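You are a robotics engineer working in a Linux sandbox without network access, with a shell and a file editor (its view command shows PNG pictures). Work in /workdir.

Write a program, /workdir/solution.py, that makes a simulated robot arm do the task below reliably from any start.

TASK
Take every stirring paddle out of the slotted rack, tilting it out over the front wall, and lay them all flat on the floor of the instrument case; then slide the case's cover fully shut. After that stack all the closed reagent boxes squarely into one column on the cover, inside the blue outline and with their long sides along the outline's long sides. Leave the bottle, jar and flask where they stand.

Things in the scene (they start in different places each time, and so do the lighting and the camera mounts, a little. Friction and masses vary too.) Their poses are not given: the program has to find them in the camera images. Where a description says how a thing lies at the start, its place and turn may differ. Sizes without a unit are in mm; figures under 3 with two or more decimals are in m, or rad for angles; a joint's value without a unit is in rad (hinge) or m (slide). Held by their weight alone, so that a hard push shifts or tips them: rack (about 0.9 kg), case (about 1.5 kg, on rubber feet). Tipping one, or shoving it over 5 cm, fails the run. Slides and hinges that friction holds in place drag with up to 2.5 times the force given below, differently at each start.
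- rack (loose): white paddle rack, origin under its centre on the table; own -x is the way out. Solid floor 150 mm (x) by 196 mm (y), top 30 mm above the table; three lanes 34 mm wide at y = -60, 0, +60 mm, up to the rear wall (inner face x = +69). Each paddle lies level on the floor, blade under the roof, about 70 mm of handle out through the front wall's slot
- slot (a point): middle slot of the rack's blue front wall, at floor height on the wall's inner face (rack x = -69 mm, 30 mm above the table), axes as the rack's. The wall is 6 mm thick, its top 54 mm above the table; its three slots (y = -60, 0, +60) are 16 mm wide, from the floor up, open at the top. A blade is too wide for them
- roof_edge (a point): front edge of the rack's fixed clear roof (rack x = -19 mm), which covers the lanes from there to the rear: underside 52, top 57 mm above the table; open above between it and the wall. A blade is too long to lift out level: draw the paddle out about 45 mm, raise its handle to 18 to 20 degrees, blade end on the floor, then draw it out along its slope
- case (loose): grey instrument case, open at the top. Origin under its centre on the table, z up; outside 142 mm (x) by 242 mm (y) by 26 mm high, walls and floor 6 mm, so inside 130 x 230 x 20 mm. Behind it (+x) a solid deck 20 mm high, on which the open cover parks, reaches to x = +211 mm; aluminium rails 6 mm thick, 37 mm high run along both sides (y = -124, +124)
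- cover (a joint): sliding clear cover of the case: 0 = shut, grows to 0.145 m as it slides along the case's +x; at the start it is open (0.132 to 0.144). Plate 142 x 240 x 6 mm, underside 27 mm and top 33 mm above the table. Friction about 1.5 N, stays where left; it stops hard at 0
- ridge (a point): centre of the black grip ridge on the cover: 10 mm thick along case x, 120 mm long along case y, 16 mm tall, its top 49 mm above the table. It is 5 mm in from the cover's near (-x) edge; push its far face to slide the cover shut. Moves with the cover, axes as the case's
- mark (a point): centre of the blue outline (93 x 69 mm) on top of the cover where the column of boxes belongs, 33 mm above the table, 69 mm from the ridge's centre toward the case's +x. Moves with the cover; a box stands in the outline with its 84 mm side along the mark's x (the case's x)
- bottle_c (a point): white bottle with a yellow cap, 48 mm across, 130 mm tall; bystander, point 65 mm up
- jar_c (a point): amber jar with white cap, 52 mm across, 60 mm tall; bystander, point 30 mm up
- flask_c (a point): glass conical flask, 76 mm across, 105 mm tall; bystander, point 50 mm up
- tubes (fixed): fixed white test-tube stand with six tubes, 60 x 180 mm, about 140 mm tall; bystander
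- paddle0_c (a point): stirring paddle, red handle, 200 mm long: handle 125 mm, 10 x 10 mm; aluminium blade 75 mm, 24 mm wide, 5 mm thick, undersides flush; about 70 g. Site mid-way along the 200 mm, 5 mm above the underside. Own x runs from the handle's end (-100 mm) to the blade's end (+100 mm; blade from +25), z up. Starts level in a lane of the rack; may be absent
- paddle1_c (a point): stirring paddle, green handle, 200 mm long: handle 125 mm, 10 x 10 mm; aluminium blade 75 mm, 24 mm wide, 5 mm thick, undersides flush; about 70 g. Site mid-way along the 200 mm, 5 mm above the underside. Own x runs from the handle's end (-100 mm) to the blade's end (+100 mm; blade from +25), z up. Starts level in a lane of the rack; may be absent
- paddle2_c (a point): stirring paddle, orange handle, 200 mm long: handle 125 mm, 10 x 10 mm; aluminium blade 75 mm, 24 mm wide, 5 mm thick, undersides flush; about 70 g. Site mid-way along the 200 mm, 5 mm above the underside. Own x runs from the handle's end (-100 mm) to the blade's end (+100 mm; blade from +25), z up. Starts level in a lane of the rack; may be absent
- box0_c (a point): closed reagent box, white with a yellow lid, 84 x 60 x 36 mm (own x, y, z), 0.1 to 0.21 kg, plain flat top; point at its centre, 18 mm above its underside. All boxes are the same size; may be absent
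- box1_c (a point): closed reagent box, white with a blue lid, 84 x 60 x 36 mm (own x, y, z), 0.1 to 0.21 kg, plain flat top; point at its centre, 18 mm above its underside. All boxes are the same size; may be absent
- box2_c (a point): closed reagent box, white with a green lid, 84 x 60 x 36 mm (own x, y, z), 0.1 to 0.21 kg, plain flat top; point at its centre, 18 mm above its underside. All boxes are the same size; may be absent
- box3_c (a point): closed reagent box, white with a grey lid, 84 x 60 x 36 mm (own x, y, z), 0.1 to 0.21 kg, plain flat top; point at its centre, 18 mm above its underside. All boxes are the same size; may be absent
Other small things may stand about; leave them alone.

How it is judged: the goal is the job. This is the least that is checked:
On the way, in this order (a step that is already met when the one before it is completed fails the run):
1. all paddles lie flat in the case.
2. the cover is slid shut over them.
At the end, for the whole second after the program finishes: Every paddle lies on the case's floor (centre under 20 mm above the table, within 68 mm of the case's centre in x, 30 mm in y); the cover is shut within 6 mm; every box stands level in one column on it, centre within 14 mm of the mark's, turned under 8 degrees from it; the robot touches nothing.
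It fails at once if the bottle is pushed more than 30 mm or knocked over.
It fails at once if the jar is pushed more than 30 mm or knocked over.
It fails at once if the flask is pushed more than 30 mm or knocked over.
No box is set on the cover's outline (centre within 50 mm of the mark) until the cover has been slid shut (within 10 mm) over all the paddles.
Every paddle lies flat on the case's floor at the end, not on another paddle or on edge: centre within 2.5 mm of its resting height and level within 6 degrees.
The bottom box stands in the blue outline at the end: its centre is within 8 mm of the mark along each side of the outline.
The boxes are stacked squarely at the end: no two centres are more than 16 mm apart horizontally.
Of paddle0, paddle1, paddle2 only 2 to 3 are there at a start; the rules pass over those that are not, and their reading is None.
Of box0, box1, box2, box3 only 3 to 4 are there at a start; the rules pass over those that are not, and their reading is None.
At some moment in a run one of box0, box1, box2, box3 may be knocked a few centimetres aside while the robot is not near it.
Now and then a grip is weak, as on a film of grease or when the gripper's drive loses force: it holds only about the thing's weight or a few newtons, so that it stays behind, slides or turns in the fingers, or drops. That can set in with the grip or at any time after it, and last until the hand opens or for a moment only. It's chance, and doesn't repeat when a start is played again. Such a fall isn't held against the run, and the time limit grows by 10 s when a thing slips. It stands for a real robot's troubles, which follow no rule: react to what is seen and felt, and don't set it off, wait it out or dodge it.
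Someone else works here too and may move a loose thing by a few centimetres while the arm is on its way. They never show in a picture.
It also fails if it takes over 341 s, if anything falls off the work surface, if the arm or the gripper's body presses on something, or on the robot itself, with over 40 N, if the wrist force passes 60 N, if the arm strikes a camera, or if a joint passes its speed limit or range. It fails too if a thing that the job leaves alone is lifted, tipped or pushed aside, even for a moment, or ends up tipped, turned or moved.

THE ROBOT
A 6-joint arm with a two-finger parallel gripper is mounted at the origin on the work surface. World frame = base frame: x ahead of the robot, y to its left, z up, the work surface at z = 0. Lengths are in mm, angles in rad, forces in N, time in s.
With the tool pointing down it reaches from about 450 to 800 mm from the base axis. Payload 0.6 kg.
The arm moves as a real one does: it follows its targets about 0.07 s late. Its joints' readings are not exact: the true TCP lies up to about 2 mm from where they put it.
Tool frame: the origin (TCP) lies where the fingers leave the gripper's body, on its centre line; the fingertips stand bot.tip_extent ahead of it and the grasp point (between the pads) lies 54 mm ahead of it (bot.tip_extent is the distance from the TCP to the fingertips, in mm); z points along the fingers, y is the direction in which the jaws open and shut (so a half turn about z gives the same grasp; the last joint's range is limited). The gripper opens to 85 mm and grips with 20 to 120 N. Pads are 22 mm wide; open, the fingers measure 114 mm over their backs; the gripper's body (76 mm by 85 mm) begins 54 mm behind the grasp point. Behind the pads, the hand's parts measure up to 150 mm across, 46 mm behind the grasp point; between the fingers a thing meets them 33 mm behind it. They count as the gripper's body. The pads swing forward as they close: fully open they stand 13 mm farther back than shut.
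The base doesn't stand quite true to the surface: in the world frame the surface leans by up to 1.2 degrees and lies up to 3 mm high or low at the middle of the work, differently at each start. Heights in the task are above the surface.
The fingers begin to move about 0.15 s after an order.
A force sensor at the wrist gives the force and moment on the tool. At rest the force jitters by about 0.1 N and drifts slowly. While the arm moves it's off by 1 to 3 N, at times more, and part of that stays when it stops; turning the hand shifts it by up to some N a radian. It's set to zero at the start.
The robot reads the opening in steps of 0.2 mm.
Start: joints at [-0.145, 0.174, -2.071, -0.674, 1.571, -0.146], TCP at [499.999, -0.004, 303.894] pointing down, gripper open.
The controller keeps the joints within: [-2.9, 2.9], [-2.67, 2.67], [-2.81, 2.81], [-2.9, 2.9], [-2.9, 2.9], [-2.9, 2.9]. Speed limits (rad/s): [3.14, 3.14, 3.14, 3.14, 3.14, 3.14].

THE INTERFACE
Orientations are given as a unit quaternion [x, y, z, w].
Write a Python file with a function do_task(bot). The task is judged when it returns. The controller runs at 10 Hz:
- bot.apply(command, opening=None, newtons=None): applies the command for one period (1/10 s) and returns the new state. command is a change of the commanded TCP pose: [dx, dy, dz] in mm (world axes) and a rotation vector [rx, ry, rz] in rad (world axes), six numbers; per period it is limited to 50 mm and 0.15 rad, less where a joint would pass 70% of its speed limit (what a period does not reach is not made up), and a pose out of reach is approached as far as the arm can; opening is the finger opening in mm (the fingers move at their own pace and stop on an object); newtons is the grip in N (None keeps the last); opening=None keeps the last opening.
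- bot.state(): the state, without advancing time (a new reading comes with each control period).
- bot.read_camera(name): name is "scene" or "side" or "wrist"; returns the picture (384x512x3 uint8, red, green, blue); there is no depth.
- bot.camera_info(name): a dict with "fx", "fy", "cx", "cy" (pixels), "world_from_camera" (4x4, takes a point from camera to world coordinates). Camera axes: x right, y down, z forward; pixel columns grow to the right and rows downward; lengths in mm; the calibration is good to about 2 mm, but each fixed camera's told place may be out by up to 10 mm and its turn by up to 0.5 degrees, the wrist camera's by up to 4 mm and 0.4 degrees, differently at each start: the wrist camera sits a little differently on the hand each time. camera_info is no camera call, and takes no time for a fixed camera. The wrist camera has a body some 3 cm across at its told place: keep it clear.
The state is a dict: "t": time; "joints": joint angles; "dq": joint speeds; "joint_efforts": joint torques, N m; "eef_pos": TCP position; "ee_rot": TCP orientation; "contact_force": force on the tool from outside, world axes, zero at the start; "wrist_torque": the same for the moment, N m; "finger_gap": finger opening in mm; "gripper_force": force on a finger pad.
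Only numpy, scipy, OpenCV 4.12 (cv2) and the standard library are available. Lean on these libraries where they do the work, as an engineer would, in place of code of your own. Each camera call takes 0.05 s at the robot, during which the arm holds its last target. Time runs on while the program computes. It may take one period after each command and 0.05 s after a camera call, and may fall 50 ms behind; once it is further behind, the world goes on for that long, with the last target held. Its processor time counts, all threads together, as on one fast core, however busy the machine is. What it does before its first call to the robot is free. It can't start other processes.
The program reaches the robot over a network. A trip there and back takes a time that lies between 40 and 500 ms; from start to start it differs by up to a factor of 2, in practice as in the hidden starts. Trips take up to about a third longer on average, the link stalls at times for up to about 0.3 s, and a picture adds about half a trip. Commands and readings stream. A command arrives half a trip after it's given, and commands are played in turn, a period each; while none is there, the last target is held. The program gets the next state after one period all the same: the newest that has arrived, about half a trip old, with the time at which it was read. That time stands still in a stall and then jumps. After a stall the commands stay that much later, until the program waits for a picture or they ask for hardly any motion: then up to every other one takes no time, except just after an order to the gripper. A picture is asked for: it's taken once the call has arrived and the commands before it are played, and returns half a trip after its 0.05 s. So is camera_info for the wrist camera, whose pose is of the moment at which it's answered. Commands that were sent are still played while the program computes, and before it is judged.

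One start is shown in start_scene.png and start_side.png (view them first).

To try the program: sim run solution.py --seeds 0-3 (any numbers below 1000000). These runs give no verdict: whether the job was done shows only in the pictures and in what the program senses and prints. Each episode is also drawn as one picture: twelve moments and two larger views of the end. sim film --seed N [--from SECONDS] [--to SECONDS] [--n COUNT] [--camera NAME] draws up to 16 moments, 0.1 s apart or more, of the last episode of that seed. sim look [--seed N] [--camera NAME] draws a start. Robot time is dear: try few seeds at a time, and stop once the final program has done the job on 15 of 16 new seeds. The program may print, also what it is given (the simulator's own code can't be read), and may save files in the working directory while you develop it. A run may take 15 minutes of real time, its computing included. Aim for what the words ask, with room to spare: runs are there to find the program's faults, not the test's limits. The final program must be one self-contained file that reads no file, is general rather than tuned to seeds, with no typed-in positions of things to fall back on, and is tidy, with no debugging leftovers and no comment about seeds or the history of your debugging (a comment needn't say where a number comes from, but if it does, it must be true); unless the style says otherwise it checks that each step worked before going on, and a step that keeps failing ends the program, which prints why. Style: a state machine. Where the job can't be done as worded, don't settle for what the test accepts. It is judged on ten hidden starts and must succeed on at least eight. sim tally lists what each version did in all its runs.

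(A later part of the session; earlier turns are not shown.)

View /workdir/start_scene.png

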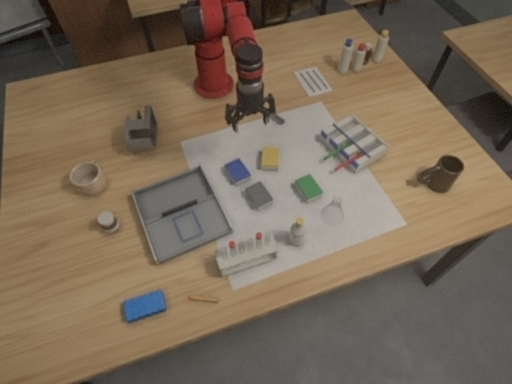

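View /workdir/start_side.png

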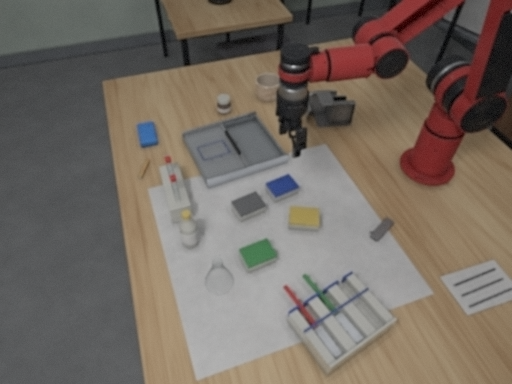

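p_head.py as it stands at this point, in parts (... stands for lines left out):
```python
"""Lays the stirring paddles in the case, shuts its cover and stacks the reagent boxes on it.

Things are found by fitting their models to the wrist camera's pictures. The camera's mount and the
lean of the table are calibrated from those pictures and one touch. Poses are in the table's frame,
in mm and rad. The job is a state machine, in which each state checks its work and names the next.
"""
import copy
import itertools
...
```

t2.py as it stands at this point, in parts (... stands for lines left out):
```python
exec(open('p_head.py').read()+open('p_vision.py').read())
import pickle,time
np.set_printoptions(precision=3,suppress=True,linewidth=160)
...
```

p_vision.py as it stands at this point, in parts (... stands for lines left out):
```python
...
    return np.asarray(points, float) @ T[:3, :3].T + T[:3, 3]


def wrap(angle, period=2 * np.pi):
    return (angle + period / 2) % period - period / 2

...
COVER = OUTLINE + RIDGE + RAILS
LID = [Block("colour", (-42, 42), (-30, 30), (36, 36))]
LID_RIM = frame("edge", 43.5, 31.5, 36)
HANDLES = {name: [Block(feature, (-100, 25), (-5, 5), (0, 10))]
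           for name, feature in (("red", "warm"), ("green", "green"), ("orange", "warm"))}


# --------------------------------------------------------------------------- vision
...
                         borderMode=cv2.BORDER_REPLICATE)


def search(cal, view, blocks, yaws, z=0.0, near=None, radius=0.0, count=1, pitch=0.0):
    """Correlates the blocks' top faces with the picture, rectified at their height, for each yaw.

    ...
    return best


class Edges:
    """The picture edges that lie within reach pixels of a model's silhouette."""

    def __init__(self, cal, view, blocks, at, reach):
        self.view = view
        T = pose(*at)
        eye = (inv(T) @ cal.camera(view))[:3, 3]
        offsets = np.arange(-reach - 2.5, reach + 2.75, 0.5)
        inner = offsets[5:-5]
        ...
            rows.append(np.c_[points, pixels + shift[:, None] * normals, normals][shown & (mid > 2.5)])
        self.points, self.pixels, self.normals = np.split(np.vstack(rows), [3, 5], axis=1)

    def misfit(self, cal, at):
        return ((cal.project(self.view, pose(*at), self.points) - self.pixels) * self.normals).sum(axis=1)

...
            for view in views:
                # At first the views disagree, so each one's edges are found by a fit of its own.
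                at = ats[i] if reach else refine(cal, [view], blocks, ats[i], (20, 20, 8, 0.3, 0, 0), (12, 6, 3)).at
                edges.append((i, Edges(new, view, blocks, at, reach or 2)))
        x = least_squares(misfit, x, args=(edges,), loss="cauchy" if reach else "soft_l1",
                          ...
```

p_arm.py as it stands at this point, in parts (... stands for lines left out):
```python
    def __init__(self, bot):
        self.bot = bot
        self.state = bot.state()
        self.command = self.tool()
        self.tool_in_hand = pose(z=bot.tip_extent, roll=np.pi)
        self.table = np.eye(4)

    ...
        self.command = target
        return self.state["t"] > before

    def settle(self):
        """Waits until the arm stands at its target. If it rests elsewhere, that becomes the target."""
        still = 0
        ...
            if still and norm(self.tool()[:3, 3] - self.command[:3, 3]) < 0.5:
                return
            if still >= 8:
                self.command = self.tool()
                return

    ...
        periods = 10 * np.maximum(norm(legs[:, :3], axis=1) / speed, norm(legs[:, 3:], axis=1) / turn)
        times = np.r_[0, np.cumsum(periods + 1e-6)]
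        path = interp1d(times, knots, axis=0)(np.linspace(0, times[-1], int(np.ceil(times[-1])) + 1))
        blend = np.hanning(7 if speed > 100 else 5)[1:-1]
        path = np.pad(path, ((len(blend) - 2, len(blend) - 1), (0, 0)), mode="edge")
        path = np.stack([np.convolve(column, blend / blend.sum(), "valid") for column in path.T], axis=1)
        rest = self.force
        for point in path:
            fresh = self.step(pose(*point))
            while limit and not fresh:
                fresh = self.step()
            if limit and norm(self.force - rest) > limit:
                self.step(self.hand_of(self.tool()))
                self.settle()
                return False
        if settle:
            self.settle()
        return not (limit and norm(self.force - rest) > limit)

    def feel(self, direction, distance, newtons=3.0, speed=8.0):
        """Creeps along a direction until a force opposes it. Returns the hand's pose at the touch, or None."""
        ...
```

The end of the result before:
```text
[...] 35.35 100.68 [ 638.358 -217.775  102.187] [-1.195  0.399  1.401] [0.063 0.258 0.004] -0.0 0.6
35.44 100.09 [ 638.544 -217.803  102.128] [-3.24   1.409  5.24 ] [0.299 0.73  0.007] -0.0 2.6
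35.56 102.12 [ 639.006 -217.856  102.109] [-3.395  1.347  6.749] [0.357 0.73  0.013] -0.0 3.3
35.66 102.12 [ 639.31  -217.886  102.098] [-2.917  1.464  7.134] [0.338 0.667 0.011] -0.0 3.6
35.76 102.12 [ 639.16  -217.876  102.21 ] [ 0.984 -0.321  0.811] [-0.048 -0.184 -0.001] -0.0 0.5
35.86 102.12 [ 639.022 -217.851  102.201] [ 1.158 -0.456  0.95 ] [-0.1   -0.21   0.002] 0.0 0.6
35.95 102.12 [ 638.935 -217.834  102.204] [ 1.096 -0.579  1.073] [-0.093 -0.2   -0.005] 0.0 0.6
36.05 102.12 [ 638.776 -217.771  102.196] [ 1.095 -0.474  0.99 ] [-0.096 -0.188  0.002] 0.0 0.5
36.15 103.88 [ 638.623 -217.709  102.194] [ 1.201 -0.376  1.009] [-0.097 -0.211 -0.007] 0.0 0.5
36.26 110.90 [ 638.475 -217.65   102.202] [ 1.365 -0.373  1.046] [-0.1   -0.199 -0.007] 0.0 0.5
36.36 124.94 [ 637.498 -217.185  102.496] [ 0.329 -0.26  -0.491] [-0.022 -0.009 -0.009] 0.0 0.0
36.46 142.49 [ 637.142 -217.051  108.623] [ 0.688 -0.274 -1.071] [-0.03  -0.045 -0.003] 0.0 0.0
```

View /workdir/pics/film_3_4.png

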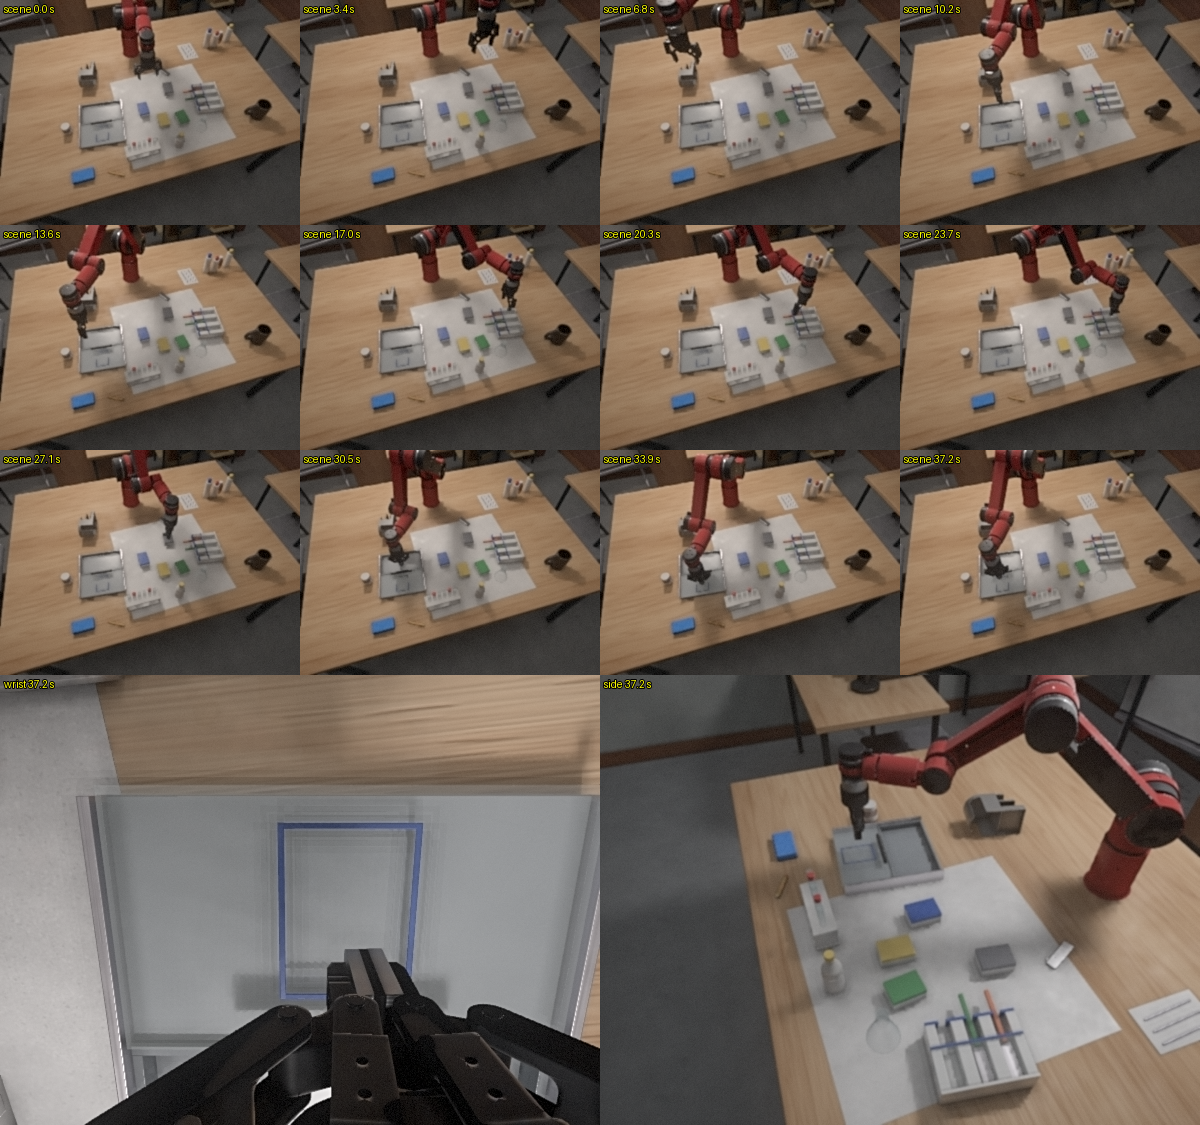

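```bash
cd /workdir; cat > p_head.py <<'E'
"""Lays the stirring paddles in the case, shuts its cover and stacks the reagent boxes on it.

Things are found by fitting their models to the wrist camera's pictures. The camera's mount and the
lean of the table are calibrated from those pictures and two touches. Poses are in the table's frame,
in mm and rad. The job is a state machine: each state checks its work and returns the next state.
"""
import copy
import itertools
from collections import Counter

import cv2
import numpy as np
from numpy.linalg import inv, norm
from scipy.interpolate import interp1d
from scipy.optimize import least_squares
from scipy.spatial.transform import Rotation

cv2.setNumThreads(1)

# The arm
START_TCP = (499.999, -0.004, 303.894)
MIN_REACH, MID_REACH = 440.0, 600.0
FAST, CARRY, SLOW, PROBE = 300.0, 200.0, 50.0, 14.0  # mm/s
SAFE_HEIGHT = 150.0  # fingertips this high clear every bystander
CAMERA = np.array([71.0, 23.0, 142.0])  # the wrist camera's rough place in the hand's frame

# Paddles, rack and case
LANES = (-60.0, 0.0, 60.0)
RACK_FLOOR, CASE_FLOOR, COVER_TOP = 30.0, 6.0, 33.0
DRAWN_END = 12.0  # rack x of the blade's end once the paddle is drawn out
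DRAW_TILT, EXIT_TILT = np.radians(5), np.radians(19.5)
BERTHS = (-35.0, 33.0, -1.0)  # case x of the places for the paddles
PADDLE_GRIP = 80.0

# Boxes
BOX_HEIGHT = 36.0
BOX_GRIP = 70.0


E
python3 - <<'E'
s=open('p_vision.py').read()
a=s.index('def search(')
s=s[:a]+'''def search(cal, view, blocks, guess, yaws, radius=None, count=1):
    """Correlates the blocks' top faces with the picture, rectified at their height, for each yaw.

    Looks within radius of the guessed pose, or else in the whole picture at the guess's height.
    Returns up to count distinct (score, pose) pairs, the best first.
    """
    cell, margin = 2.0, 9.0
    top = max(block.hi[2] for block in blocks)
    lo = np.min([block.lo[:2] for block in blocks], axis=0) - margin
    hi = np.max([block.hi[:2] for block in blocks], axis=0) + margin
    size = np.ceil((hi - lo) / cell).astype(int) + 1
    fine = np.zeros(size[::-1] * 4, np.float32)
    for block in blocks:
        (x0, y0), (x1, y1) = np.rint((np.array([block.lo[:2], block.hi[:2]]) - lo) / cell * 4 + 2).astype(int)
        fine[y0:y1, x0:x1] = 1
    template = cv2.GaussianBlur(cv2.resize(fine, tuple(size), interpolation=cv2.INTER_AREA), (0, 0), 0.8)

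    if radius is None:
        z = guess[2, 3]
        guess = pose(*cal.on_plane(view, (256, 160), z + top), z)
        radius = 0.75 * (cal.camera(view)[2, 3] - z - top)
    steps = int(radius / cell)
    image = view.features[blocks[0].feature]
    fill = float(np.median(image[::8, ::8]))
    image = cv2.GaussianBlur(np.where(view.free, image, np.float32(fill)), (0, 0), 0.8)
    # A faint chequer keeps the correlation low where the picture is featureless.
    chequer = (np.indices(size[::-1] + 2 * steps).sum(axis=0) % 2).astype(np.float32) * 3
    to_plane = np.array([[cell, 0, lo[0] - steps * cell], [0, cell, lo[1] - steps * cell], [0, 0, 1]])
    found = []
    for yaw in yaws:
        T = guess @ pose(yaw=yaw)
        flat = cv2.warpPerspective(image, cal.homography(view, T @ pose(z=top)) @ to_plane, tuple(size + 2 * steps),
                                   flags=cv2.INTER_LINEAR | cv2.WARP_INVERSE_MAP, borderValue=fill)
        scores = cv2.matchTemplate(flat + chequer, template, cv2.TM_CCOEFF_NORMED)
        for _ in range(count):
            _, score, _, spot = cv2.minMaxLoc(scores)
            found.append((score, T @ pose(*(np.array(spot) - steps) * cell)))
            cv2.circle(scores, spot, 8, -1, -1)
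    best = []
    for score, T in sorted(found, key=lambda f: -f[0]):
        if len(best) < count and all(apart(T, other) > 20 for _, other in best):
            best.append((score, T))
    return best


'''+s[s.index('class Edges:'):s.index('    def misfit(self, cal, at)')].replace("blocks, at, reach","blocks, T, reach").replace("        T = pose(*at)\n","")+'''    def misfit(self, cal, T):
        return ((cal.project(self.view, T, self.points) - self.pixels) * self.normals).sum(axis=1)


class Fit:
    """A model's pose, the share of its edges that is in view, and the share of those that match."""

    def __init__(self, cal, views, blocks, T):
        edges = [Edges(cal, view, blocks, T, 3) for view in views]
        shown = sum(e.shown for e in edges)
        self.pose = T
        self.seen = shown / sum(e.total for e in edges)
        self.match = sum((abs(e.misfit(cal, T)) < 1.5).sum() for e in edges) / max(shown, 1)

    def good(self, seen, match):
        return self.seen >= seen and self.match >= match


FLAT = (20, 20, 0, 0.3, 0, 0)


def refine(cal, views, blocks, guess, spread=FLAT, reaches=(5, 3, 2), pivot=(0, 0, 0)):
    """Fits a model's edges to the views. spread says how far each of pose()'s arguments may be out."""
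    basis = np.diag(spread)[:, np.array(spread) > 0]
    before, after = guess @ pose(*pivot), inv(pose(*pivot))

    def moved(p):
        return before @ pose(*basis @ p) @ after

    def misfit(p, edges):
        T = moved(p)
        return np.concatenate([e.misfit(cal, T) for e in edges] + [p])

    x = np.zeros(basis.shape[1])
    for reach in reaches:
        edges = [Edges(cal, view, blocks, moved(x), reach) for view in views]
        x = least_squares(misfit, x, args=(edges,), loss="cauchy", f_scale=reach / 2, max_nfev=8).x
    return Fit(cal, views, blocks, moved(x))


def best_fit(fits):
    return max(fits, key=lambda fit: fit.match * np.sqrt(fit.seen), default=None)


def calibrate(cal, sightings):
    """Bundle adjustment of mount, lens and table, and of each thing's pose.

    A sighting is a model and a list of (view, rough pose) pairs.
    """
    spread = np.array([3, 3, 0.05, 0.005, 0.005, 0.005, 8, 0.02, 0.02, 0.003])
    starts = [pose(*seen[-1][1][:2, 3], 0, yaw_of(seen[-1][1])) for _, seen in sightings]

    def unpack(p):
        return cal.corrected(p[:10] * spread), [
            T @ pose(dx, dy, 0, turn / 100) for T, (dx, dy, turn) in zip(starts, p[10:].reshape(-1, 3))]

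    def misfit(p, edges):
        new, poses = unpack(p)
        return np.concatenate([e.misfit(new, poses[i]) for i, e in edges] + [2 * p[:10]])

    # At first the views disagree, so each one's edges are found by a fit of its own.
    edges = [(i, Edges(cal, view, blocks, refine(cal, [view], blocks, T, (20, 20, 8, 0.3, 0, 0), (8, 5, 3)).pose, 2))
             for i, (blocks, seen) in enumerate(sightings) for view, T in seen]
    x = np.zeros(10 + 3 * len(sightings))
    for loss in ("soft_l1", "cauchy", "cauchy"):
        x = least_squares(misfit, x, args=(edges,), loss=loss, f_scale=0.7, max_nfev=15, x_scale="jac").x
        new, poses = unpack(x)
        edges = [(i, Edges(new, e.view, sightings[i][0], poses[i], 3)) for i, e in edges]
    return new, poses


def cover_travel(cal, views, cover):
    """How far the cover is open, from the edges of the case's front wall and of the deck's far end."""
    travels = np.arange(-8, 150, 0.5)
    ys = np.r_[np.linspace(-112, -66, 12), np.linspace(66, 112, 12), np.linspace(-60, 60, 16)]
    score = np.ones(len(travels))
    for x, z in ((-71, 26), (211, 20)):
        steps = []
        for view in views:
            sides = []
            for side in (-1.2, 1.2):
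                grid = np.stack(np.broadcast_arrays(x + side - 3 - travels[:, None], ys, z), axis=-1)
                pixels = cal.project(view, cover, grid.reshape(-1, 3))
                sides.append(view.sample("colour", pixels.reshape(len(travels), -1, 2)))
            steps.append(np.ma.array(norm(sides[1] - sides[0], axis=2), mask=~view.shows(pixels).reshape(len(travels), -1)))
        score *= np.ma.median(np.ma.hstack(steps), axis=1).filled(0)
    return travels[np.argmax(score)]


def lid_colour(cal, view, box):
    """The name of the lid's colour."""
    grid = np.stack(np.broadcast_arrays(np.linspace(-34, 34, 9)[:, None], np.linspace(-22, 22, 7), 36), axis=-1)
    pixels = cal.project(view, box, grid.reshape(-1, 3))
    r, g, b = np.median(view.sample("colour", pixels[view.shows(pixels)][None])[0], axis=0)
    tints = {"yellow": min(r, g) - b - 8, "blue": b - max(r, g), "green": g - max(r, b), "grey": 0.12 * (r + g + b) / 3}
    return max(tints, key=tints.get)
'''
s=s.replace('''HANDLES = {name: [Block(feature, (-100, 25), (-5, 5), (0, 10))]
           for name, feature in (("red", "warm"), ("green", "green"), ("orange", "warm"))}
''','''HANDLES = [[Block(feature, (-100, 25), (-5, 5), (0, 10))] for feature in ("warm", "green")]
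BLADE = [Block("colour", (25, 100), (-12, 12), (5, 5))]
''')
s=s.replace('''def wrap(angle''','''def yaw_of(T):
    return np.arctan2(T[1, 0], T[0, 0])


def apart(A, B):
    """The horizontal distance between two poses."""
    return norm(A[:2, 3] - B[:2, 3])


def turns(limit, step=4):
    """Angles from -limit to limit degrees, in rad."""
    return np.radians(np.arange(-limit, limit + 0.1, step))


def outside(points, T, xs, ys):
    """The least horizontal distance of the points from a rectangle in T's frame; negative inside it."""
    p = apply(inv(T), points)[:, :2]
    beyond = np.maximum([xs[0], ys[0]] - p, p - [xs[1], ys[1]])
    return (norm(np.maximum(beyond, 0), axis=1) + np.minimum(beyond.max(axis=1), 0)).min()


def wrap(angle''')
open('p_vision.py','w').write(s)
s=open('p_arm.py').read()
s=s.replace("self.command = self.tool()\n        self.tool_in_hand","self.command = pose(*START_TCP, roll=np.pi)\n        self.tool_in_hand")
a=s.index('    def settle(');b=s.index('    def move(')
s=s[:a]+'''    def settle(self, within=1.2):
        """Waits until the arm stands at its target. If it rests elsewhere, that becomes the target."""
        still = 0
        for _ in range(30):
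            if not self.step():
                continue
            still = still + 1 if np.abs(self.state["dq"]).max() < 0.025 else 0
            error = norm(self.tool()[:3, 3] - self.command[:3, 3])
            if still >= 2 and error < within:
                return
            if still >= 10:
                if error > 2:
                    self.command = self.tool()
                return

'''+s[b:]
s=s.replace("np.hanning(7 if speed > 100 else 5)","np.hanning(8 if speed > 100 else 5)")
s=s.replace('''            fresh = self.step(pose(*point))
            while limit and not fresh:
                fresh = self.step()
            if limit and norm(self.force - rest) > limit:
                self.step(self.hand_of(self.tool()))
                self.settle()
                return False
        if settle:
            self.settle()
        return not (limit and norm(self.force - rest) > limit)
''','''            fresh = self.step(pose(*point))
            while limit and not fresh:
                fresh = self.step()
            if limit and norm(self.force - rest) > limit:
                self.step(self.hand_of(self.tool()))
                self.settle()
                return False
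        if settle:
            self.settle()
        return True
''').replace("path = np.pad(path, ((len(blend) - 2, len(blend) - 1)","path = np.pad(path, ((len(blend) - 2, len(blend) - 1 + (3 if limit else 0))")
open('p_arm.py','w').write(s)
E
cat > p_job.py <<'E'


# --------------------------------------------------------------------------- the job

class Failure(Exception):
    """A step keeps failing."""


class Paddle:
    def __init__(self, blocks, T):
        self.blocks = blocks
        self.pose = T
        self.place = "rack"  # or "case", once it is seen to lie right, or "astray"


def wrist_angle(hand):
    """The last joint's angle with the hand in this pose."""
    return np.arctan2(hand[1, 3], hand[0, 3]) - 0.14 - yaw_of(hand)


def handy(T):
    """The pose, or the same half a turn round if the last joint cannot comfortably reach it."""
    return T if abs(wrist_angle(T)) < 2.7 and abs(yaw_of(T)) < 2.7 else T @ pose(yaw=np.pi)


def tipped(pitch):
    """Turns a paddle about its blade's end, so that the handle rises."""
    return pose(100, pitch=pitch) @ pose(-100)


class Job:
    def __init__(self, bot):
        self.bot = bot
        self.arm = Arm(bot)
        self.cal = None
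        self.setbacks = Counter()
        self.rack = self.cover = None
        self.travel = None  # how far the cover is open
        self.paddles = []
        self.boxes = {}  # lid colour: pose, of the boxes that are not in the column
        self.column = []  # lid colours, from the bottom up
        self.top = None  # pose of the column's top box
        self.wanted = set()  # lid colours of all the boxes seen from close by
        self.phantoms = []  # poses that looked like a box from afar and were none
        self.paddle = self.colour = None  # what is being handled
        self.held = None  # its pose in the hand's frame
        self.opening = None

    def run(self):
        state = self.survey
        while state:
            self.report(state.__name__)
            state = state()

    def report(self, text):
        print(f"{self.arm.state['t']:6.1f} s  {text}")

    def retry(self, state, why, tries=4):
        """Notes a setback and goes on with state, unless the same one has come too often."""
        self.report("  " + why)
        self.setbacks[why] += 1
        if self.setbacks[why] > tries:
            raise Failure(why)
        return state

    # ---- looking

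    @property
    def case(self):
        return self.cover @ pose(-3 - self.travel)

    @property
    def clearance(self):
        return max(SAFE_HEIGHT, COVER_TOP + BOX_HEIGHT * len(self.column) + 35)

    def look(self, T, height, yaw=0.0):
        """A picture with the camera at a height above the table over T, and turned by yaw from it."""
        hand = handy(pose(*T[:2, 3], height, yaw_of(T) + yaw)) @ pose(*-CAMERA)
        hand[:2, 3] *= max(1, MIN_REACH / norm(hand[:2, 3]))
        self.arm.travel(hand, self.clearance)
        return self.arm.picture()

    def sweep(self):
        """Pictures of all the table within reach, from the nearer side on."""
        side = 1 if self.arm.hand[1, 3] >= 0 else -1
        for bearing in (0.45 * side, 0.0, -0.45 * side):
            self.arm.travel(pose(yaw=bearing) @ pose(MID_REACH - 15, -20, 420), self.clearance)
            yield self.arm.picture()

    def track_rack(self, view):
        """Updates the rack's pose from a picture. Returns whether it was found."""
        _, guess = search(self.cal, view, RACK, self.rack, turns(24), 70)[0]
        fit = refine(self.cal, [view], RACK, guess)
        if fit.good(0.4, 0.7):
            for paddle in self.paddles:
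                if paddle.place == "rack":
                    paddle.pose = fit.pose @ inv(self.rack) @ paddle.pose
            self.rack = fit.pose
        return fit.good(0.4, 0.7)

    def track_cover(self, view, guess=None):
        """Updates the cover's pose, and that of the paddles laid under it. Returns whether it was found."""
        guess = self.cover if guess is None else guess
        blocks = RIDGE + RAILS if self.column else COVER
        fit = refine(self.cal, [view], blocks, guess)
        if not fit.good(0.3, 0.8):
            found = search(self.cal, view, RIDGE, guess, turns(20), 70, count=3)
            found += search(self.cal, view, OUTLINE, guess, turns(20), 70)
            fit = best_fit([fit] + [refine(self.cal, [view], blocks, T) for _, T in found])
        if fit.good(0.25, 0.6):
            for paddle in self.paddles:
                if paddle.place == "case":
                    paddle.pose = fit.pose @ inv(guess) @ paddle.pose
            self.cover = fit.pose
        return fit.good(0.25, 0.6)

    # ---- finding rack and case

    def survey(self):
        """Finds the rack and the case anywhere within reach."""
        views = list(self.sweep())
        self.cal = self.cal or Calibration(self.bot.camera_info("wrist"), self.arm.tool())
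        self.sightings = []
        for blocks, limit in ((RACK, 180), (OUTLINE, 90)):
            score, T, view = max(((*search(self.cal, view, blocks, pose(), turns(limit, 6))[0], view) for view in views),
                                 key=lambda found: found[0])
            if score < 0.5:
                return self.retry(self.survey, "the rack or the case is not in sight", 1)
            self.sightings.append((view, T))
        view, T = self.sightings[1]
        ends = [T, T @ pose(yaw=np.pi)]
        self.rack = self.sightings[0][1]
        self.cover = max(ends, key=lambda end: search(self.cal, view, RIDGE, end, turns(6, 3), 10)[0][0])
        self.sightings[1] = view, self.cover
        return self.calibrate

    def calibrate(self):
        """Sees the case and the rack from opposite sides, which fixes the camera's mount and the table."""
        self.arm.fingers(0, PADDLE_GRIP, wait=False)
        seen_cover, seen_rack = [], []
        for side in (-1, 1):
            view = self.look(self.cover @ pose(-70, 35 * side), 380, side * np.pi / 2)
            self.cover = search(self.cal, view, OUTLINE, self.cover, turns(20), 70)[0][1]
            seen_cover.append((view, self.cover))
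        floor_touch = self.touch(self.cover @ pose(-140, z=CASE_FLOOR, yaw=np.pi / 2))
        for x, yaw in ((-95, np.pi), (-25, 0)):
            view = self.look(self.rack @ pose(x), 310, yaw)
            self.rack = search(self.cal, view, RACK, self.rack, turns(24), 70)[0][1]
            seen_rack.append((view, self.rack))
        roof_touch = self.touch(self.rack @ pose(20, 30, 57))
        if floor_touch is None or roof_touch is None:
            return self.retry(self.survey, "the fingers did not meet the case's floor or the rack's roof", 1)

        # A view counts only if the thing has not been moved since.
        sightings = [(blocks, [(view, T) for view, T in [first] + seen if apart(T, seen[-1][1]) < 18])
                     for blocks, first, seen in zip((RACK, COVER), self.sightings, (seen_rack, seen_cover))]
        cal, (rack, cover) = calibrate(self.cal, sightings)
        views = [view for view, _ in sightings[1][1]]
        if not (Fit(cal, [seen_rack[-1][0]], RACK, rack).good(0.4, 0.7) and Fit(cal, views, COVER, cover).good(0.4, 0.7)):
            return self.retry(self.survey, "the pictures of rack and case do not agree", 1)
        self.cal, self.rack, self.cover = cal, rack, cover
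        self.travel = cover_travel(cal, views, cover)
        self.level([(floor_touch, CASE_FLOOR), (roof_touch, 57)])
        self.setbacks.clear()
        return self.sight_rack

    def touch(self, spot):
        """Feels for a surface with the shut fingers. Returns the tool's pose there, or None."""
        tip = handy(spot)
        self.arm.travel(pose(z=22) @ tip, self.clearance)
        touch = self.arm.feel((0, 0, -1), 45, 2.0, 10.0)
        tool = None if touch is None else self.arm.table @ touch @ self.arm.tool_in_hand
        self.arm.move(pose(z=20) @ self.arm.hand, settle=False)
        return tool

    def level(self, touches):
        """Makes the heights that are felt agree with those that are seen."""
        self.arm.table = self.cal.table
        a, b = (self.arm.hand_of(tool)[:3, 3] - (0, 0, z) for tool, z in touches)
        offset = (a[2] + b[2]) / 2
        self.cal.mount = pose(z=-offset) @ self.cal.mount
        self.cal.table = self.cal.table @ pose(z=offset)
        slope = (b[2] - a[2]) * (b - a)[:2] / norm((b - a)[:2]) ** 2
        middle = (a + b)[:2] / 2
        self.arm.table = self.cal.table @ pose(*middle, pitch=-slope[0], roll=slope[1]) @ pose(*-middle)
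        self.report(f"  felt minus seen: {a[2]:.1f} mm at the case, {b[2]:.1f} mm at the rack; cover open {self.travel:.0f} mm")

    # ---- paddles

    def next_paddle(self):
        for place, state in (("astray", self.seek_paddle), ("rack", self.sight_rack)):
            for self.paddle in sorted(self.paddles, key=lambda paddle: paddle is not self.paddle):
                if self.paddle.place == place:
                    return state
        return self.shut_cover

    def sight_rack(self):
        """Finds the rack afresh and the paddles in its lanes, and picks one."""
        self.arm.fingers(30, PADDLE_GRIP, wait=False)
        before = self.rack
        view = self.look(self.rack @ pose(-48), 295)
        if not self.track_rack(view):
            view = self.look(self.rack @ pose(-30, 30), 420)
            self.track_rack(view)
            return self.retry(self.sight_rack, "the rack is not where it was")
        if apart(before, self.rack) > 15:
            return self.retry(self.sight_rack, "the rack has been moved")
        known = sum(paddle.place == "rack" for paddle in self.paddles)
        found = []
        for lane in LANES:
            guess = self.rack @ pose(-45, lane, RACK_FLOOR)
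            score, T, blocks = max(((*search(self.cal, view, blocks, guess, turns(3, 1.5), 16)[0], blocks)
                                    for blocks in HANDLES), key=lambda candidate: candidate[0])
            fit = refine(self.cal, [view], blocks, T, (10, 5, 0, 0.05, 0, 0))
            if score > 0.5 and fit.good(0.6, 0.5):
                found.append(Paddle(blocks, fit.pose))
        if len(found) < max(known, 2 - len(self.paddles)):
            self.look(self.rack @ pose(-48, 50), 330)
            return self.retry(self.sight_rack, "a paddle is missing from the rack", 2)
        self.paddles = [paddle for paddle in self.paddles if paddle.place != "rack"] + found
        self.paddle = found[0]
        self.opening = 30
        self.held = inv(self.paddle_grasp())
        return self.grasp_paddle

    def paddle_grasp(self):
        """The hand's pose in the paddle's frame: as near the balance point as the rack's wall allows."""
        T = self.paddle.pose
        x = -45.0
        while x > -85 and outside(apply(T, [(x, 0, 0)]), self.rack, (-75, 75), (-98, 98)) < 19 and apply(T, (x, 0, 0))[2] < 54:
            x -= 1
        return inv(T) @ handy(T @ pose(x, 0, 1.2))

    def grasp_paddle(self):
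        paddle = self.paddle
        again = self.sight_rack if paddle.place == "rack" else self.seek_paddle
        grasp = paddle.pose @ inv(self.held)
        self.arm.fingers(self.opening, PADDLE_GRIP, wait=False)
        self.arm.travel(pose(z=32) @ grasp, grasp[2, 3] + 70)
        fit = refine(self.cal, [self.arm.picture()], paddle.blocks, paddle.pose, (3, 3, 0, 0.02, 0, 0), (10, 5, 3))
        if not fit.good(0.2, 0.45) or apart(fit.pose, paddle.pose) > 6:
            return self.retry(again, "the paddle is no longer under the hand")
        self.arm.move(pose(z=15) @ grasp, speed=SLOW, settle=False)
        if not self.arm.move(grasp, speed=PROBE, limit=6):
            self.arm.move(pose(z=1) @ self.arm.hand, speed=PROBE)
            if self.arm.hand[2, 3] > grasp[2, 3] + 4.5:
                return self.retry(again, "the fingers met something beside the handle")
        self.held = inv(self.arm.hand) @ paddle.pose
        self.arm.fingers(0, PADDLE_GRIP)
        if not 8 < self.arm.gap < 13:
            self.arm.fingers(self.opening)
            return self.retry(again, "the fingers did not close on the handle")
        paddle.place = "astray"
        return self.draw_paddle

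    def move_held(self, *poses, **how):
        """Takes what is held through the poses."""
        return self.arm.move(*(T @ inv(self.held) for T in poses), **how)

    def held_paddle(self, view):
        """The paddle's pose in the hand's frame as the picture shows it, or None if it is gone."""
        if self.arm.gap < 7:
            return None
        hand = inv(self.cal.table) @ view.tool @ inv(self.arm.tool_in_hand)
        pivot = apply(inv(self.held), (0, 0, 4))
        fits = []
        for pitch in (0, 0.2, 0.45, 0.7, 1.0, 1.3):
            guess = hand @ self.held @ pose(*pivot, pitch=pitch) @ pose(*-pivot)
            for slide in (0, 14, 28):
                fits.append(refine(self.cal, [view], self.paddle.blocks, guess @ pose(slide),
                                   (15, 0.7, 0.7, 0.002, 0.2, 0), (12, 6, 3), pivot - (slide, 0, 0)))
                if fits[-1].good(0.1, 0.93):
                    return inv(hand) @ fits[-1].pose
        fit = best_fit(fits)
        return inv(hand) @ fit.pose if fit.good(0.1, 0.6) else None

    def draw_paddle(self):
        """Draws a paddle that lies in a lane out to the wall, tilts it and slides it out along its slope."""
        start = self.paddle.pose
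        end, shoulder = apply(inv(self.rack) @ start, [(100, 0, 0), (25, 0, 0)])
        lane = min(LANES, key=lambda y: abs(y - end[1]))
        if not (-69 < shoulder[0] < 0 and abs(end[1] - lane) < 10 and shoulder[2] < 50):
            return self.lift_paddle

        def lying(end_x, pitch):
            return self.rack @ pose(end_x - 100, lane, RACK_FLOOR + 0.5) @ tipped(pitch)

        # The slight tilt keeps handle and fingers above any box that stands in front of the rack.
        drawn = self.move_held(lying(end[0], DRAW_TILT), lying(DRAWN_END, DRAW_TILT), speed=SLOW, turn=0.3, limit=9)
        held = self.held_paddle(self.arm.picture())
        self.debug_held(held)
        if not drawn or held is None or abs((inv(self.held) @ held)[0, 3]) > 5:
            self.held = self.held if held is None else held
            self.move_held(lying(max(end[0], 45), 0), speed=SLOW, turn=0.3, limit=9)
            self.let_go(24)
            return self.retry(self.seek_paddle, "the paddle did not follow the hand out of its lane")
        tilts = [lying(DRAWN_END, pitch) for pitch in np.linspace(DRAW_TILT, EXIT_TILT, 4)[1:]]
        if not (self.move_held(*tilts, speed=SLOW, turn=0.3, limit=9, settle=False)
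                and self.move_held(tilts[-1] @ pose(-104), speed=SLOW, limit=9, settle=False)):
            self.let_go(24)
            return self.retry(self.seek_paddle, "the paddle caught in the rack")
        return self.carry_paddle

    def lift_paddle(self):
        """Lifts a paddle that lies astray, first drawing its blade from under the roof or the cover."""
        T = self.paddle.pose
        end = apply(inv(self.rack) @ T, (100, 0, 0))
        if -24 < end[0] < 70 and abs(end[1]) < 98 and end[2] < 50:
            T = self.rack @ pose(-28 - end[0]) @ inv(self.rack) @ T
        beyond = apply(inv(self.cover) @ T, [(-100, 0, 0), (100, 0, 0)])
        under = [x + 88 for x, y, z in beyond if -88 < x < 0 and abs(y) < 115 and z < 22]
        if under:
            T = self.cover @ pose(-max(under)) @ inv(self.cover) @ T
        if not self.move_held(T, pose(z=65) @ T, speed=SLOW, limit=9, settle=False):
            self.let_go(24)
            return self.retry(self.seek_paddle, "the paddle caught on something")
        return self.carry_paddle

    def berth(self):
        """The paddle's pose on the case's floor: the free berth, and the way round that suits the arm."""
        others = [apply(other.pose, np.linspace((-100, 0, 0), (100, 0, 0), 11))
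                  for other in self.paddles if other is not self.paddle]
        x = max(BERTHS, key=lambda x: min([outside(p, self.case, (x, x), (-100, 100)) for p in others] + [27]))
        ways = [self.case @ pose(x, 0, CASE_FLOOR, side * np.pi / 2) for side in (1, -1)]
        return min(ways, key=lambda T: abs(yaw_of(T @ inv(self.held)) - yaw_of(self.arm.hand)))

    def carry_paddle(self):
        """Takes the paddle over the case, low so that a fall does little, and checks paddle and case."""
        for over_case in (False, True):
            T = self.berth() if over_case else self.arm.hand @ self.held
            hand = (T @ inv(self.held))[:2, 3]
            droop = max(0.0, -apply(self.held, (100, 0, 0))[2])
            low = pose(*hand, 72 + droop, yaw_of(T @ inv(self.held)))
            if over_case:
                self.arm.travel(pose(z=max(0, 125 - low[2, 3])) @ low, 0, CARRY)
            else:
                low[2, 3] = max(low[2, 3], self.arm.hand[2, 3])
                self.arm.move(low, speed=CARRY, turn=0.6)
            view = self.arm.picture()
            held = self.held_paddle(view)
            self.debug_held(held)
            if held is None:
                self.paddle.pose = self.arm.hand @ self.held
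                self.let_go(24)
                return self.retry(self.seek_paddle, "the paddle has dropped", 6)
            self.note_slip(held)
            if not over_case:
                self.arm.rise(72 - apply(self.held, (100, 0, 0))[2], CARRY)
        if not self.track_cover(view):
            self.arm.move(pose(z=90) @ self.arm.hand, speed=CARRY)
            if not self.track_cover(self.arm.picture()):
                return self.retry(self.carry_paddle, "the case is not where it was", 2)
        return self.lay_paddle

    def note_slip(self, held):
        """Takes over the seen pose in the hand if it differs by more than the picture's error."""
        pivot = pose(*apply(inv(self.held), (0, 0, 4)))
        change = coords(inv(pivot) @ inv(self.held) @ held @ pivot)
        if norm(change[:3]) > 4 or abs(change[4]) > 0.07:
            self.report(f"  it has slid {norm(change[:3]):.0f} mm and turned {np.degrees(change[4]):.0f} degrees in the fingers")
            self.held = held

    def lay_paddle(self):
        berth = self.berth()
        droop = np.arcsin(np.clip(-self.held[2, 0], -1, 1))
        if droop > 0.12:
            # It hangs: set the blade's end down and swing the handle after it, so that it turns in a light grip.
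            grip = apply(inv(self.held), (0, 0, 4))
            yaw = yaw_of(berth) + (0 if self.held[0, 0] > 0 or self.held[1, 1] > 0 else np.pi)
            arc = [pose(*apply(berth @ tipped(pitch), grip) - (0, 0, 3), wrap(yaw)) for pitch in np.linspace(droop, 0.05, 8)]
            self.arm.travel(pose(z=12) @ arc[0], self.arm.hand[2, 3], SLOW * 2)
            self.arm.fingers(0, 20, wait=False)
            self.arm.move(*arc, speed=SLOW / 2, limit=12)
        else:
            hand = berth @ inv(self.held)
            self.arm.travel(pose(z=40) @ hand, hand[2, 3] + 66, CARRY, settle=False)
            self.arm.move(pose(z=5) @ hand, speed=SLOW, limit=8)
        self.arm.feel((0, 0, -1), self.arm.hand[2, 3] - CASE_FLOOR + 2, 2.0)
        self.report(f"  DBG laid at {self.arm.hand[2, 3] - CASE_FLOOR:.1f}")
        self.paddle.pose = berth
        self.let_go(19)
        return self.check_paddles

    def let_go(self, opening):
        self.arm.fingers(opening)
        self.arm.move(pose(z=30) @ self.arm.hand, speed=SLOW * 2, settle=False)

    def lies_right(self, T):
        """Whether a paddle in this pose lies in one of the berths, clear of the walls and its neighbours."""
        ends = apply(inv(self.case) @ T, [(-100, 0, 0), (100, 0, 0)])
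        return abs(ends[:, 1]).max() < 115.5 and any(abs(ends[:, 0] - x).max() < 5 for x in BERTHS)

    def check_paddles(self):
        """Checks that each paddle in the case lies in a berth, flat on the floor."""
        side = np.sign((inv(self.case) @ self.paddle.pose)[1, 0])
        view = self.look(self.case @ pose(45, 25 * side), 350, side * np.pi / 2)
        self.track_cover(view)
        for paddle in self.paddles:
            if paddle is self.paddle or paddle.place == "case":
                _, guess = search(self.cal, view, paddle.blocks, paddle.pose, turns(3, 1.5), 14)[0]
                fit = refine(self.cal, [view], paddle.blocks, guess)
                self.report(f"  DBG {coords(inv(self.case) @ fit.pose)} {fit.seen:.2f} {fit.match:.2f}")
                paddle.pose = fit.pose
                paddle.place = "case" if fit.good(0.5, 0.75) and self.lies_right(fit.pose) else "astray"
        if any(paddle.place == "astray" for paddle in self.paddles):
            return self.retry(self.next_paddle, "a paddle does not lie right in the case")
        self.setbacks.clear()
        return self.next_paddle

    def seek_paddle(self):
        """Finds a paddle that lies in an unknown way, and plans its grasp."""
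        raise Failure("no seek yet")

    # ---- the cover

    def shut_cover(self):
        """Pushes the ridge's far face with the shut fingers until the cover stops."""
        self.arm.fingers(0, PADDLE_GRIP, wait=False)
        if not self.track_cover(self.look(self.cover @ pose(-10), 300)):
            return self.retry(self.check_cover, "the cover is not where it was")
        contact = -64 + 11  # the ridge's far face and half a pad

        def behind_ridge(x, z=COVER_TOP + 5):
            return self.cover @ pose(contact + x, 0, z)

        self.arm.travel(behind_ridge(14, 56), 56, settle=False)
        pushed = (self.arm.move(behind_ridge(14), speed=PROBE, limit=6)
                  and self.arm.move(behind_ridge(-4), speed=SLOW / 2, limit=11, settle=False)
                  and self.arm.move(behind_ridge(min(8 - self.travel, -4)), speed=SLOW, limit=11))
        if pushed:
            stop = self.arm.feel(-self.cover[:3, 0], 13, 5.0)
            self.report(f"  DBG stop {stop is not None} {(inv(self.cover) @ self.arm.hand)[0, 3] - contact + self.travel:.1f}")
        moved = min((inv(self.cover) @ self.arm.hand)[0, 3] - contact, 0)
        back = self.cover @ pose(6) @ inv(self.cover) @ self.arm.hand
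        self.arm.move(back, pose(z=30) @ back, speed=SLOW, settle=False)
        self.cover, self.travel = self.cover @ pose(moved), self.travel + moved
        return self.check_cover

    def check_cover(self):
        view = self.look(self.case @ pose(70, 35), 380, np.pi / 2)
        if not self.track_cover(view):
            return self.retry(self.check_cover, "the cover is not in sight", 2)
        self.travel = cover_travel(self.cal, [view], self.cover)
        self.report(f"  cover open {self.travel:.1f} mm")
        if self.travel > 3:
            return self.retry(self.shut_cover, "the cover is not shut", 2)
        self.setbacks.clear()
        return self.find_boxes

    # ---- boxes

    def find_boxes(self):
        """Sweeps the table for boxes that are not in the column yet."""
        self.arm.fingers(85, wait=False)
        best = {}
        for view in self.sweep():
            for score, guess in search(self.cal, view, LID_RIM, pose(), turns(90, 5), count=7):
                centre = guess[None, :3, 3]
                if (score < 0.35 or outside(centre, self.case, (-71, 211), (-127, 127)) < 20
                        or outside(centre, self.rack, (-75, 75), (-98, 98)) < 20
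                        or any(apart(guess, T) < 15 for T in self.phantoms)):
                    continue
                fit = refine(self.cal, [view], LID, guess)
                if fit.good(0.7, 0.85):
                    colour = lid_colour(self.cal, view, fit.pose)
                    self.report(f"  DBG {colour} {score:.2f} {coords(fit.pose)} {fit.seen:.2f} {fit.match:.2f}")
                    if colour not in self.column and score * fit.match > best.get(colour, (0,))[0]:
                        best[colour] = score * fit.match, fit.pose
        self.boxes = {colour: T for colour, (_, T) in best.items()}
        if self.boxes:
            return self.next_box
        if len(self.column) < max(3, len(self.wanted)):
            return self.retry(self.find_boxes, "a box is not in sight", 1)
        return self.final_check

    def next_box(self):
        if not self.boxes:
            return self.find_boxes if len(self.column) < 4 else self.finish
        self.colour = max(self.boxes, key=lambda colour: self.box_grasp(colour)[0])
        return self.sight_box

    def box_grasp(self, colour):
        """The room beside the fingers, the opening, and the hand's pose in the frame of the box."""
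        box = self.boxes[colour]
        things = [(T, (-42, 42), (-30, 30)) for other, T in self.boxes.items()
                  if other != colour and T[2, 3] + BOX_HEIGHT > box[2, 3] + 10]
        if box[2, 3] < 25:
            things += [(self.case, (-71, 211), (-127, 127)), (self.rack, (-75, 75), (-98, 98))]
        options = []
        for opening, x in itertools.product((78, 72, 68), (0, -8, 8, -16, 16)):
            prints = [(x + dx, side * (opening / 2 + dy), 0) for dx in (-12, 0, 12) for dy in (0, 12) for side in (-1, 1)]
            room = min([outside(apply(box, prints), *thing) for thing in things] + [(opening - 60) / 2])
            options.append((room - abs(x) / 8, opening, x))
        room, opening, x = max(options)
        # Far out, the hand leans back to keep the camera away from the tall things that may stand there.
        lean = 0.2 * np.clip((norm(box[:2, 3]) - 590) / 50, 0, 1)
        return room, opening, pose(x, 0, 10, pitch=-lean)

    def fit_box(self, view, guess, radius):
        """The best fit of a lid near the guess, with the box's long side pointing away from the base."""
        fit = best_fit([refine(self.cal, [view], LID, T) for _, T in search(self.cal, view, LID_RIM, guess, turns(30, 5), radius)])
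        if abs(wrap(yaw_of(fit.pose) - yaw_of(self.cover))) > np.pi / 2:
            fit.pose = fit.pose @ pose(yaw=np.pi)
        return fit

    def sight_box(self):
        """Looks at the chosen box and its neighbours from close above."""
        before = self.boxes[self.colour]
        view = self.look(pose(*before[:2, 3]) @ pose(15), before[2, 3] + 305)
        for colour, guess in self.boxes.items():
            fits = [self.fit_box(view, guess, radius) for radius in (12, 60)]
            fit = best_fit(f for f in fits if f.good(0.4, 0.85) and lid_colour(self.cal, view, f.pose) == colour)
            if fit:
                self.boxes[colour] = fit.pose
            elif colour == self.colour:
                if colour not in self.wanted:
                    self.phantoms.append(before)
                return self.retry(self.find_boxes, f"the {colour} box is not where it was")
        if apart(before, self.boxes[self.colour]) > 15:
            return self.retry(self.next_box, f"the {self.colour} box has been moved")
        self.wanted.add(self.colour)
        return self.grasp_box

    def grasp_box(self):
        box = self.boxes[self.colour]
        room, self.opening, grasp = self.box_grasp(self.colour)
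        self.report(f"  DBG {self.colour} room {room:.1f} open {self.opening} {coords(grasp)} at {coords(box)}")
        self.held = inv(grasp)
        self.arm.fingers(self.opening, BOX_GRIP, wait=False)
        self.arm.travel(pose(z=40) @ box @ grasp, box[2, 3] + 110)
        fit = refine(self.cal, [self.arm.picture()], LID, box, (5, 5, 0, 0.05, 0, 0), (10, 5, 3))
        self.report(f"  DBG hover {coords(inv(box) @ fit.pose)} {fit.seen:.2f} {fit.match:.2f}")
        if not fit.good(0.15, 0.6) or apart(fit.pose, box) > 4:
            return self.retry(self.sight_box, "the box is no longer under the hand")
        self.arm.move(pose(z=24) @ box @ grasp, speed=SLOW, settle=False)
        if not (self.arm.move(pose(z=13) @ box @ grasp, speed=PROBE, limit=6, settle=False)
                and self.arm.move(box @ grasp, speed=SLOW, limit=10)):
            return self.retry(self.sight_box, "the fingers met something beside the box")
        self.arm.fingers(0, BOX_GRIP)
        if not 57 < self.arm.gap < 63:
            self.let_go(self.opening)
            return self.retry(self.sight_box, "the fingers did not close on the box")
        return self.lift_box

    def held_box(self, view):
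        """The box's pose in the hand's frame as the picture shows it, or None if it is gone."""
        if self.arm.gap < 55:
            return None
        hand = inv(self.cal.table) @ view.tool @ inv(self.arm.tool_in_hand)
        pivot = apply(inv(self.held), (0, 0, 15))
        fits = []
        for sunk in (0, 7, 14):
            fits.append(refine(self.cal, [view], LID, hand @ self.held @ pose(z=-sunk), (5, 2, 8, 0.01, 0.1, 0), (10, 5, 3), pivot))
            if fits[-1].good(0.1, 0.9):
                break
        fit = best_fit(fits)
        self.report(f"  DBG held box {coords(inv(self.held) @ inv(hand) @ fit.pose)} {fit.seen:.2f} {fit.match:.2f} f={self.arm.state['gripper_force']:.0f}")
        return inv(hand) @ fit.pose if fit.good(0.1, 0.6) else None

    def lift_box(self):
        """Lifts the box a little and checks that it came along unmoved."""
        box = self.boxes[self.colour]
        self.move_held(pose(z=25) @ box, speed=SLOW)
        held = self.held_box(self.arm.picture())
        if held is None or norm((inv(self.held) @ held)[:3, 3]) > 6:
            return self.retry(self.put_back, "the box slips in the fingers", 6)
        return self.carry_box

    def put_back(self):
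        """Sets the held box down where it came from."""
        box = self.boxes[self.colour]
        if self.arm.gap > 55:
            hand = box @ inv(self.held)
            self.arm.travel(pose(z=25) @ hand, self.arm.hand[2, 3], CARRY)
            self.arm.feel((0, 0, -1), 28, 3.0, PROBE)
        self.let_go(self.opening)
        return self.check_column if self.column else self.sight_box

    def seat(self):
        """The pose for the next box of the column."""
        return self.cover @ pose(z=COVER_TOP + BOX_HEIGHT * len(self.column))

    def carry_box(self):
        """Takes the box to just short of the column, and checks box and column from there."""
        start, seat = self.arm.hand @ self.held, self.seat()
        low = pose(z=max(0, 62 - start[2, 3])) @ start
        near = low.copy()
        near[:2, 3] += (seat - low)[:2, 3] * max(0, 1 - 160 / max(apart(seat, low), 1))
        near[2, 3] = max(low[2, 3], seat[2, 3] + 25)
        if apart(near, low) < 60:
            low[2, 3] = near[2, 3]
        watch = seat @ pose(-62, 0, 70)
        watch[:2, 3] *= max(1, MIN_REACH / norm(watch[:2, 3]))
        self.move_held(low, near, watch, speed=CARRY)
        view = self.arm.picture()
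        held = self.held_box(view)
        if held is None:
            del self.boxes[self.colour]
            self.let_go(85)
            return self.retry(self.check_column, "the box has dropped", 6)
        self.note_slip(held)
        if self.column:
            fit = self.fit_box(view, self.top, 50)
            self.report(f"  DBG top {coords(inv(self.top) @ fit.pose)} {fit.seen:.2f} {fit.match:.2f}")
            if not fit.good(0.3, 0.6) or apart(fit.pose, self.top) > 5:
                return self.retry(self.put_back, "the column has been moved")
        else:
            fit = refine(self.cal, [view], OUTLINE, search(self.cal, view, OUTLINE, self.cover, turns(20), 60)[0][1])
            self.report(f"  DBG outline {coords(inv(self.cover) @ fit.pose)} {fit.seen:.2f} {fit.match:.2f}")
            if not fit.good(0.4, 0.6):
                return self.retry(self.put_back, "the outline is not in sight")
            self.cover = fit.pose
        return self.set_box

    def set_box(self):
        seat = self.seat()
        self.move_held(pose(z=45) @ seat, pose(z=22) @ seat, speed=CARRY / 2, settle=False)
        self.move_held(pose(z=6) @ seat, speed=SLOW / 2, limit=8)
        touch = self.arm.feel((0, 0, -1), (self.arm.hand @ self.held - seat)[2, 3] + 8, 2.5)
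        self.report(f"  DBG set {touch is not None} {(self.arm.hand @ self.held - seat)[2, 3]:.1f}")
        self.let_go(80)
        del self.boxes[self.colour]
        self.column.append(self.colour)
        return self.check_column

    def check_column(self):
        """Checks that the top box stands squarely over the mark, and has it set again if not."""
        self.arm.fingers(85, wait=False)
        view = self.look(self.cover @ pose(-5), self.seat()[2, 3] + 270)
        if not self.track_cover(view):
            self.report("  DBG no cover")
        if not self.column:
            return self.next_box
        seat = self.seat() @ pose(z=-BOX_HEIGHT)
        fit = self.fit_box(view, seat, 60)
        off = coords(inv(seat) @ fit.pose)
        self.report(f"  DBG column {off} {fit.seen:.2f} {fit.match:.2f}")
        if not fit.good(0.5, 0.8) or lid_colour(self.cal, view, fit.pose) != self.column[-1]:
            self.column.pop()
            return self.retry(self.check_column, "the top box is not on the column")
        self.top = fit.pose
        if norm(off[:2]) > 5.5 or abs(off[3]) > np.radians(4):
            self.colour = self.column.pop()
            self.boxes[self.colour] = fit.pose
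            self.top = seat @ pose(z=-BOX_HEIGHT)
            return self.retry(self.grasp_box, "the top box stands off the mark")
        return self.next_box

    def final_check(self):
        return self.finish

    def finish(self):
        self.arm.rise(self.clearance, settle=True)
        self.report(f"done: {len(self.paddles)} paddles in the shut case, {len(self.column)} boxes on it")
        return None

    def debug_held(self, held):
        if held is not None:
            pivot = pose(*apply(inv(self.held), (0, 0, 4)))
            self.report(f"  DBG held {coords(inv(pivot) @ inv(self.held) @ held @ pivot)} f={self.arm.state['gripper_force']:.0f} gap={self.arm.gap:.1f}")


def do_task(bot):
    job = Job(bot)
    try:
        job.run()
    except Failure as failure:
        job.report(f"giving up: {failure}")
        job.arm.rise(job.clearance, SLOW, settle=True)
E
cat > dev.py <<'E'


# ---- dev recorder
import pickle as _pk, traceback as _tb
np.set_printoptions(precision=2,suppress=True,linewidth=160)
class _Rec:
    def __init__(s,bot): s.b=bot; s.log=[]; s.pics=[]; s.tip_extent=bot.tip_extent; s.info=None
    def apply(s,c,o=None,n=None):
        st=s.b.apply(c,o,n); s.log.append((list(c),o,n,st)); return st
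    def state(s): return s.b.state()
    def camera_info(s,n): s.info=s.b.camera_info(n); return s.info
    def read_camera(s,n):
        im=s.b.read_camera(n); j=JOB; s.pics.append((im,s.b.state(),dict(rack=j.rack,cover=j.cover,travel=j.travel,held=j.held,boxes=dict(j.boxes),column=list(j.column),top=j.top,paddles=[(HANDLES.index(p.blocks),p.pose,p.place,p is j.paddle) for p in j.paddles]))); return im
_init=Job.__init__
def _i(s,b):
    global JOB; JOB=s; _init(s,b)
Job.__init__=_i
_do=do_task
def do_task(bot):
    r=_Rec(bot); tag='%s_%d'%(TAG,int(bot.camera_info('scene')['world_from_camera'][0][3]*1000)%100000); print('tag',tag)
    try: _do(r)
    except Exception: print(_tb.format_exc())
    finally:
        _pk.dump(dict(log=r.log,pics=r.pics,info=r.info,cal=vars(JOB.cal),table=JOB.arm.table),open('d/%s.pkl'%tag,'wb'))
E
cat > mk.sh <<'E'
cat p_head.py p_vision.py p_arm.py p_job.py > core.py
(cat core.py; echo "TAG='$1'"; cat dev.py $2) > run.py
E
sh mk.sh a; sim run run.py --seeds 5
```

```text
seed 5: ran (62.03 s, 1.68 s of it while the program computed)
  peaks (forces smoothed over 0.04 s; joint_speed as a share of its limit): {'wrist_N': 21.89, 'joint_speed': 0.45}
  printed:
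    tag a_18037
       0.0 s  survey
       5.8 s  calibrate
      31.5 s    felt minus seen: 5.2 mm at the case, 2.9 mm at the rack; cover open 132 mm
      31.5 s  sight_rack
      33.5 s  grasp_paddle
      38.9 s    the fingers did not close on the handle
      38.9 s  sight_rack
      40.5 s  grasp_paddle
      45.7 s    the fingers did not close on the handle
      45.7 s  sight_rack
      47.2 s  grasp_paddle
      52.4 s    the fingers did not close on the handle
      52.4 s  sight_rack
      55.5 s    a paddle is missing from the rack
      55.5 s  sight_rack
      58.0 s    a paddle is missing from the rack
      58.0 s  sight_rack
      60.7 s    a paddle is missing from the rack
      60.7 s  giving up: a paddle is missing from the rack
seed 5 drawn, picture: /workdir/pics/film_4_5.png
1 run
```

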